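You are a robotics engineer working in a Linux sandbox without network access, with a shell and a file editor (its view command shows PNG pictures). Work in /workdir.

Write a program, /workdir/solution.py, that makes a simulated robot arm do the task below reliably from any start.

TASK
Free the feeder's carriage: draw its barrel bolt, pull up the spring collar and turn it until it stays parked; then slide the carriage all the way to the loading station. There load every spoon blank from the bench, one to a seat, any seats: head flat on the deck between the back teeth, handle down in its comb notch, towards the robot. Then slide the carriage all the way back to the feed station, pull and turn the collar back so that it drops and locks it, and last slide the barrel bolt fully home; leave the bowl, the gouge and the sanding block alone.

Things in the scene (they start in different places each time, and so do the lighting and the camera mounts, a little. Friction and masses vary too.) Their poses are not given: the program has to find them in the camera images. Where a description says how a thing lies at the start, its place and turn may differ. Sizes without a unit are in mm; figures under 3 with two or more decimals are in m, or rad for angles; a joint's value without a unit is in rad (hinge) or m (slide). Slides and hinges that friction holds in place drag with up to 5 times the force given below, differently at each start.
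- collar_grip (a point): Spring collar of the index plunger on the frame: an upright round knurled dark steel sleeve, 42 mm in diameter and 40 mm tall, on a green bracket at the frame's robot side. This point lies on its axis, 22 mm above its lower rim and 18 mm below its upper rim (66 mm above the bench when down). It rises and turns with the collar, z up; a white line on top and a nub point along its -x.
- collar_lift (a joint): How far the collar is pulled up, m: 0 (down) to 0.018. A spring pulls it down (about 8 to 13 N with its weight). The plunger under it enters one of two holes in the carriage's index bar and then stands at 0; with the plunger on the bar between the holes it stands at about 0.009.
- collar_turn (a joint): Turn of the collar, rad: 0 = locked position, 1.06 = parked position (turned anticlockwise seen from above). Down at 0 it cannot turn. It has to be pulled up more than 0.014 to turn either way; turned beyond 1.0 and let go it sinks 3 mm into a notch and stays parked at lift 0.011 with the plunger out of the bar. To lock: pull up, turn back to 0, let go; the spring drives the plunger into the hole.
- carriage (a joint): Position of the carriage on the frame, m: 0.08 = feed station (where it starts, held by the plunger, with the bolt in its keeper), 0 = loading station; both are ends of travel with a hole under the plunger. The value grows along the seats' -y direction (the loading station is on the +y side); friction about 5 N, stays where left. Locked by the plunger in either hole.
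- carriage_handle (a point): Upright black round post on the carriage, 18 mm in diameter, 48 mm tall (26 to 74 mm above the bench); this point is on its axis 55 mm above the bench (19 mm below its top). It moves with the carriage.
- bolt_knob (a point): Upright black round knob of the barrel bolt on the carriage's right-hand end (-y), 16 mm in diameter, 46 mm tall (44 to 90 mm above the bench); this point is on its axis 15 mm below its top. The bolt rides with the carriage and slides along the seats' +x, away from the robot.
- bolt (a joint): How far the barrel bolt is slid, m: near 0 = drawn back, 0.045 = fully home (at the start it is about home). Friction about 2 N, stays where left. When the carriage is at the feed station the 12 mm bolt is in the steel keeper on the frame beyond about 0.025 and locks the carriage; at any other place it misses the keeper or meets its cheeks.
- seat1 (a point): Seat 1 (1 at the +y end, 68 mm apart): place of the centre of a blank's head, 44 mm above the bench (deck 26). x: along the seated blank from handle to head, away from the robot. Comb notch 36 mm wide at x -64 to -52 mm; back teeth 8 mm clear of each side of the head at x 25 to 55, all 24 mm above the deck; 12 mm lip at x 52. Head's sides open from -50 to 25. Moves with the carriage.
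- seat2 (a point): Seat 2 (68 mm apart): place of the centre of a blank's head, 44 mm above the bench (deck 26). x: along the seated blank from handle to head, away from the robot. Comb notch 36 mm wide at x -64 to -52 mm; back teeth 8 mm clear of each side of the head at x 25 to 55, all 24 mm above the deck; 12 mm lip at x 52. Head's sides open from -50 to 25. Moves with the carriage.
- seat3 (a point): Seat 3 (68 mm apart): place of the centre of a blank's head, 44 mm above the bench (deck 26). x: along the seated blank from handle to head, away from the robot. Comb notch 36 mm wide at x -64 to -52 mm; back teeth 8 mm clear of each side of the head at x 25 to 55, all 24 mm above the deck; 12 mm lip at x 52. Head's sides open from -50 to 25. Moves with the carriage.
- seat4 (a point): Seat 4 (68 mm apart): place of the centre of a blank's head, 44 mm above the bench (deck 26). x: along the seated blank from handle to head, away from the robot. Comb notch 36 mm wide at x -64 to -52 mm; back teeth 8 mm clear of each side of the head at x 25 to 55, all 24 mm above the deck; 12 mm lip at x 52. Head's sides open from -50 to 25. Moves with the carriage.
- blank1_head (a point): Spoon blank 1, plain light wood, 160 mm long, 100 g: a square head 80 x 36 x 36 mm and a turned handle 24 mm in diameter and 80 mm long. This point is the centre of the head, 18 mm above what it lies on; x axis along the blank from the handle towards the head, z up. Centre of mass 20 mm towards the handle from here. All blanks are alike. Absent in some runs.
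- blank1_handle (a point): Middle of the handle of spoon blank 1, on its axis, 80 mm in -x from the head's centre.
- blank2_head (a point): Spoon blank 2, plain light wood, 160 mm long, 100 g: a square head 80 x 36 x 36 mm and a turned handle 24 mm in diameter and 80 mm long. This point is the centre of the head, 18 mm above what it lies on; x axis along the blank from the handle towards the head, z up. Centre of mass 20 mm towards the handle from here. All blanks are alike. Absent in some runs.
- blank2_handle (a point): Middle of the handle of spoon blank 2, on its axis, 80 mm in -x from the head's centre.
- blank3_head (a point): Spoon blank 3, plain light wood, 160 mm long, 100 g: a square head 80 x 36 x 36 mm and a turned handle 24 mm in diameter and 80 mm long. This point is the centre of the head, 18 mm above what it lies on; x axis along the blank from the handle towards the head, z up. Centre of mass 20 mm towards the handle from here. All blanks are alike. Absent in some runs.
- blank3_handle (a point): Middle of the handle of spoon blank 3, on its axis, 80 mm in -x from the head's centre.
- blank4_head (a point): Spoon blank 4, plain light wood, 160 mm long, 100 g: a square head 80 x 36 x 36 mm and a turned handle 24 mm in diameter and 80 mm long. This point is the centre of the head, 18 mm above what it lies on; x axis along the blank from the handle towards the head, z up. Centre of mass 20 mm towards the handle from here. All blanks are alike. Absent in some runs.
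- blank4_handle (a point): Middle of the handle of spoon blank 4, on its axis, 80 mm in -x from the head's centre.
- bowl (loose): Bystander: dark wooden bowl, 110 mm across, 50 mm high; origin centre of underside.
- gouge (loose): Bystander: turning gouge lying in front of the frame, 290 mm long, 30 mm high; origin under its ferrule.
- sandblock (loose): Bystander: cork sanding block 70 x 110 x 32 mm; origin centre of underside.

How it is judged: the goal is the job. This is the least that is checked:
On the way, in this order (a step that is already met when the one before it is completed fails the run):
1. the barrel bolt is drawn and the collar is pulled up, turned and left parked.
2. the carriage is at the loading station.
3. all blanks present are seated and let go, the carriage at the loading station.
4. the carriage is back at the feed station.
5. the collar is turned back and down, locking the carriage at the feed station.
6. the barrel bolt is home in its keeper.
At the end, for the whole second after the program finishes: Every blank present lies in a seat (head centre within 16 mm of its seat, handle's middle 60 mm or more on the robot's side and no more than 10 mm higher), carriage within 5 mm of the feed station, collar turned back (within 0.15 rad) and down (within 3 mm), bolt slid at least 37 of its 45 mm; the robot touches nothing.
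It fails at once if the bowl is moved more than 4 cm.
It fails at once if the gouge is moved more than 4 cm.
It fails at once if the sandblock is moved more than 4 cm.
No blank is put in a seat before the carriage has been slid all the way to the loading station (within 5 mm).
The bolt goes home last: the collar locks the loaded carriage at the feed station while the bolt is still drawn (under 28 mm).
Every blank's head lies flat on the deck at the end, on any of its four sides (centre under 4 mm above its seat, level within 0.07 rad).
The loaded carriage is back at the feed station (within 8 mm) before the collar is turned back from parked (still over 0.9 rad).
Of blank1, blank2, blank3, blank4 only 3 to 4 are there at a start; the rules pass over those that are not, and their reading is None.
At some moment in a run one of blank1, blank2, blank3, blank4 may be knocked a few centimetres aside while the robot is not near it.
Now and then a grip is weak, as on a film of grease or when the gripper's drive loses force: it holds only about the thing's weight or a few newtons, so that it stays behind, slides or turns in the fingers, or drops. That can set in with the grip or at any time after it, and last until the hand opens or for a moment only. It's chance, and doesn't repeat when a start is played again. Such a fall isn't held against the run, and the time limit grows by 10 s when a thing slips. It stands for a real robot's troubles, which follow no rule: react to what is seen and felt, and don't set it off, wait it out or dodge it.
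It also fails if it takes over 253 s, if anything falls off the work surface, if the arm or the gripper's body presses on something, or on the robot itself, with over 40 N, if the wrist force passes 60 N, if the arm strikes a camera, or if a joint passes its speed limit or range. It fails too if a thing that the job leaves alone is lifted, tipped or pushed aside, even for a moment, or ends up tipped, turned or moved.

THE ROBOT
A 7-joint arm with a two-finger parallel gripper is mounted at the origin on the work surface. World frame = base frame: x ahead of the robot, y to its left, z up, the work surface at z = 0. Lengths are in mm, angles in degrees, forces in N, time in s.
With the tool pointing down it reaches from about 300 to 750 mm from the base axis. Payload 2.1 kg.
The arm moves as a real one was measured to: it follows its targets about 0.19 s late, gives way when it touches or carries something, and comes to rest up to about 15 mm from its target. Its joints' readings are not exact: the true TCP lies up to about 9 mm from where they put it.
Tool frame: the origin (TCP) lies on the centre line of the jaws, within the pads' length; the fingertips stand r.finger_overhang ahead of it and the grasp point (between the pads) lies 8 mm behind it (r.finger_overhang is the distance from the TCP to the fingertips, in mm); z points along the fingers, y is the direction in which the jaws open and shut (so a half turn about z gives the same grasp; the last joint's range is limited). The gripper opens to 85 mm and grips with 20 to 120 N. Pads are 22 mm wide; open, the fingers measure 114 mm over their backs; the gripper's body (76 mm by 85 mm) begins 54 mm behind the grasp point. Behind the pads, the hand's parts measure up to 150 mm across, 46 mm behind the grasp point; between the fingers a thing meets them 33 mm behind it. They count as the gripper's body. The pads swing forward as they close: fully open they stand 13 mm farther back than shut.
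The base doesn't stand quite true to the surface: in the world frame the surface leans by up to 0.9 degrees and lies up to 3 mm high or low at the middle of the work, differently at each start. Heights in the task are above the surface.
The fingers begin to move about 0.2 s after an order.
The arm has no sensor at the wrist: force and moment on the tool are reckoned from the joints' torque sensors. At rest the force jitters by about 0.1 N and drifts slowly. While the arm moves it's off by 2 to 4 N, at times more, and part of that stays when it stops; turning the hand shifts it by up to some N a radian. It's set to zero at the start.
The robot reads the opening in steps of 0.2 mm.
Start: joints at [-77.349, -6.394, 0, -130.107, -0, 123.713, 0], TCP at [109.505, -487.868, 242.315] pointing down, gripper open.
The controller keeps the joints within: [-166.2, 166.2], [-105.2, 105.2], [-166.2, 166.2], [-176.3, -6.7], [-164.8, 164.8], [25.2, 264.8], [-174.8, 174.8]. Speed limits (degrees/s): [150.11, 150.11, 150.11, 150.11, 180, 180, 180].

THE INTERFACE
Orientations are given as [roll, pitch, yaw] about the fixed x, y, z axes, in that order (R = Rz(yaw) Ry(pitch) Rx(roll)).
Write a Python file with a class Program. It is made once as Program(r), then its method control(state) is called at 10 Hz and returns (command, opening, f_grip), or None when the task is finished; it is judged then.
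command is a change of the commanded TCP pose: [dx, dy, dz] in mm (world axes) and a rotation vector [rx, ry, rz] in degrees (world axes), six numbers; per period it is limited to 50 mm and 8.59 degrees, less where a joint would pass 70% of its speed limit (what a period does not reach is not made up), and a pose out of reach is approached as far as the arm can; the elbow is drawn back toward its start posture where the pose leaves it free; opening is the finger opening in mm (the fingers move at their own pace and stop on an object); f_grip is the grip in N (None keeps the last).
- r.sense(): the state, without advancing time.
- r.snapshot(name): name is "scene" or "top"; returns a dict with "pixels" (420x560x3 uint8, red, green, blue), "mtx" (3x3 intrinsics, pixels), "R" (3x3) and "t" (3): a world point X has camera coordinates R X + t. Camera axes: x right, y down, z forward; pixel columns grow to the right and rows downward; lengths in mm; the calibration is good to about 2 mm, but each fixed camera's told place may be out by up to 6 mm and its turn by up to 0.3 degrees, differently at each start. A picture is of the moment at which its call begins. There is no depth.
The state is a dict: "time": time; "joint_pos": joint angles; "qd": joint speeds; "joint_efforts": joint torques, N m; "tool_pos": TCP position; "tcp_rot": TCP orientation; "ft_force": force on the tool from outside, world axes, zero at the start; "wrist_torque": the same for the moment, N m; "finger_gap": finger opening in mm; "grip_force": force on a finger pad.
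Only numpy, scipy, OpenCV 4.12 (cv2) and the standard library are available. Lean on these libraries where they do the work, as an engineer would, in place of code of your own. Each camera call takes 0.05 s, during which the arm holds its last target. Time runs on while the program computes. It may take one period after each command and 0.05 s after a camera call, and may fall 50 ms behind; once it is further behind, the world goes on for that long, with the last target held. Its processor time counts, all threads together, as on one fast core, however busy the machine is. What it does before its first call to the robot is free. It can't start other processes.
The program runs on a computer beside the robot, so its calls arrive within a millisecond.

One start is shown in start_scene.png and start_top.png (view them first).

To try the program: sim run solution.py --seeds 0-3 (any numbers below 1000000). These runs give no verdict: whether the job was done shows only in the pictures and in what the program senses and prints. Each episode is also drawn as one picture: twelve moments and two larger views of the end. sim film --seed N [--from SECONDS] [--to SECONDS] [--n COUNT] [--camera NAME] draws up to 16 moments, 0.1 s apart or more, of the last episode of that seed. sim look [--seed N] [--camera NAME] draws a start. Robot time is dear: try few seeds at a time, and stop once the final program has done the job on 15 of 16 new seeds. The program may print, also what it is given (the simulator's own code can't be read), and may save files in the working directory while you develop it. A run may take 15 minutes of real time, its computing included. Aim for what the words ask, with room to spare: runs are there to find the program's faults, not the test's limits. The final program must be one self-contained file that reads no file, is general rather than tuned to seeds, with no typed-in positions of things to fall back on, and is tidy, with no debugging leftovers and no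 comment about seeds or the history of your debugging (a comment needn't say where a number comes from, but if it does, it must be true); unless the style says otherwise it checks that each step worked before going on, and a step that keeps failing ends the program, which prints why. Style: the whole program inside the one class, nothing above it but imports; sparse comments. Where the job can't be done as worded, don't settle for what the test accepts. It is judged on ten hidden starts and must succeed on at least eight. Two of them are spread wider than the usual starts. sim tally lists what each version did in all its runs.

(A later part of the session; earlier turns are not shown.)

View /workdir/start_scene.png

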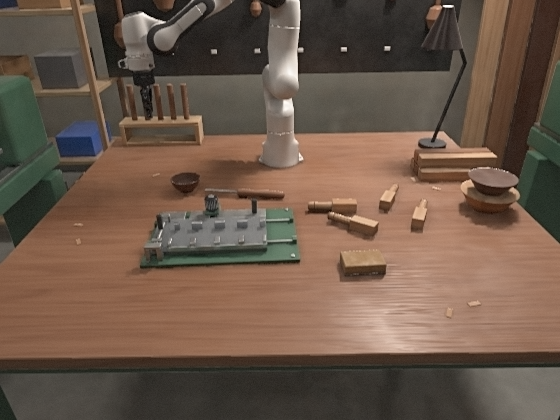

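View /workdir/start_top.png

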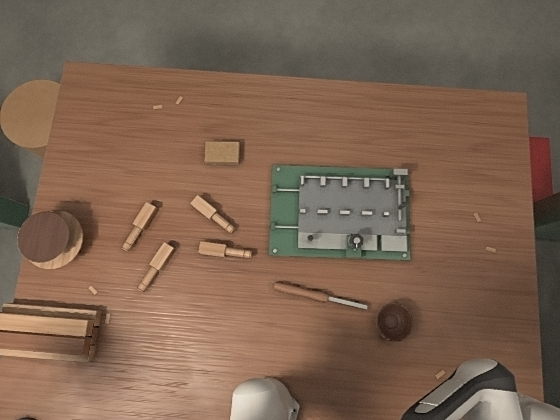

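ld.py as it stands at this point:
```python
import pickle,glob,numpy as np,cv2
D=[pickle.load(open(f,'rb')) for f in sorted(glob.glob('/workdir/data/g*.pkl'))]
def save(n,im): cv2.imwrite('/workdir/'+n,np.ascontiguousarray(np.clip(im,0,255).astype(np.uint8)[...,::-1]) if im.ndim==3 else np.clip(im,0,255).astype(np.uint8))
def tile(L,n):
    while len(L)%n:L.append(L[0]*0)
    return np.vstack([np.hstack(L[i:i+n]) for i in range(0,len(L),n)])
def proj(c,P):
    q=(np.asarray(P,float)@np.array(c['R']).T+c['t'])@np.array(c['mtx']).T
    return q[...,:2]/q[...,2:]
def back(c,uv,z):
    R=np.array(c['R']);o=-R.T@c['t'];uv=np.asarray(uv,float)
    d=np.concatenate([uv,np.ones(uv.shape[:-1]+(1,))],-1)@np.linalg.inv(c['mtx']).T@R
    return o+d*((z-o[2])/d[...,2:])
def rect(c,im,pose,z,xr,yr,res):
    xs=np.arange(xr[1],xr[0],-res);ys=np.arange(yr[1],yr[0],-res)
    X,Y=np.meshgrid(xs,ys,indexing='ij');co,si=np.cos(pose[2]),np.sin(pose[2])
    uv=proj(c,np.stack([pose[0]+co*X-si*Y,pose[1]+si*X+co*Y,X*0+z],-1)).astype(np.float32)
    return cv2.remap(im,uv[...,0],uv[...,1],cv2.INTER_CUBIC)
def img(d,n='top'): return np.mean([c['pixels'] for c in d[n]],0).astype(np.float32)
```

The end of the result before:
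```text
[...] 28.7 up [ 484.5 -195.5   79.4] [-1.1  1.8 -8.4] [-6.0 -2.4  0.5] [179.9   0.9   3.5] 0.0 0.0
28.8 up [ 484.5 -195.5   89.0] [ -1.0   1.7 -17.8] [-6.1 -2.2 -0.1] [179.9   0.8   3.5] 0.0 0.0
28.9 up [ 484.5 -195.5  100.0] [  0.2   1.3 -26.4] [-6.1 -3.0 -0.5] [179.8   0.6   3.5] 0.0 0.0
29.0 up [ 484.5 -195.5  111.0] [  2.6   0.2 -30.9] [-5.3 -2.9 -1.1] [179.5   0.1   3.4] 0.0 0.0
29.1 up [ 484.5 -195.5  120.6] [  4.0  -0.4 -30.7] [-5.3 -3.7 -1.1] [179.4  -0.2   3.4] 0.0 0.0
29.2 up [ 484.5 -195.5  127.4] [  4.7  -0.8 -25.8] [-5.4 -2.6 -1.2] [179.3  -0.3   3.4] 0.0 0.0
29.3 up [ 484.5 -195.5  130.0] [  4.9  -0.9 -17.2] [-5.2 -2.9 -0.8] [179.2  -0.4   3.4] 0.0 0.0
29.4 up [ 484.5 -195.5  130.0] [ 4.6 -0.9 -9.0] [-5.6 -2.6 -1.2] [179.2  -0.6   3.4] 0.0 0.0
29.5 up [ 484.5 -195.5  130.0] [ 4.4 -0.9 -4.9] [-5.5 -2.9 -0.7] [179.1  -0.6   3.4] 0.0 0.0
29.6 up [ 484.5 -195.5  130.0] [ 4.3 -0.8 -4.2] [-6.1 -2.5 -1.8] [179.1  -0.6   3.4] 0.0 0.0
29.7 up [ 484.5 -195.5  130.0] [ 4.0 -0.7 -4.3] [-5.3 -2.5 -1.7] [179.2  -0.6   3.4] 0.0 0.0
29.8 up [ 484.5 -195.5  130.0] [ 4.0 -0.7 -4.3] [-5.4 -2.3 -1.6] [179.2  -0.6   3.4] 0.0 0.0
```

View /workdir/pics/film_41_0.png

```bash
cd /workdir; python3 -c "
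from ld import *
for d in D[:3]: c=d['top'][0];print(-np.array(c['R']).T@c['t'])"
```

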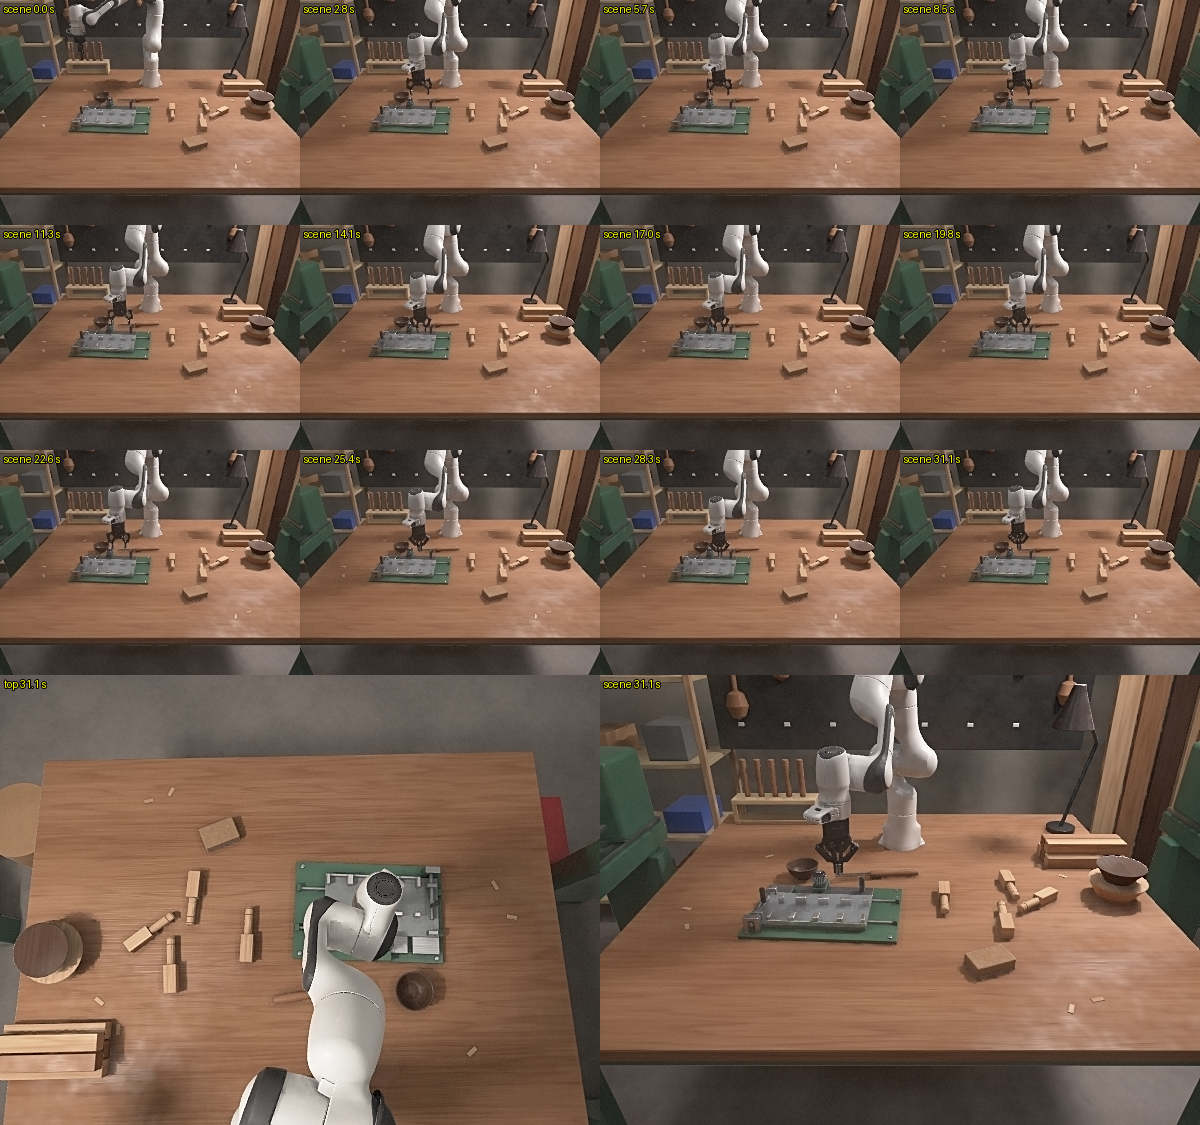

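```text
[ 297.52511821   -7.82889446 1298.23772233]
[ 299.24974928  -30.12715479 1276.71879854]
[ 289.41196925   -5.4677856  1299.31407718]
```

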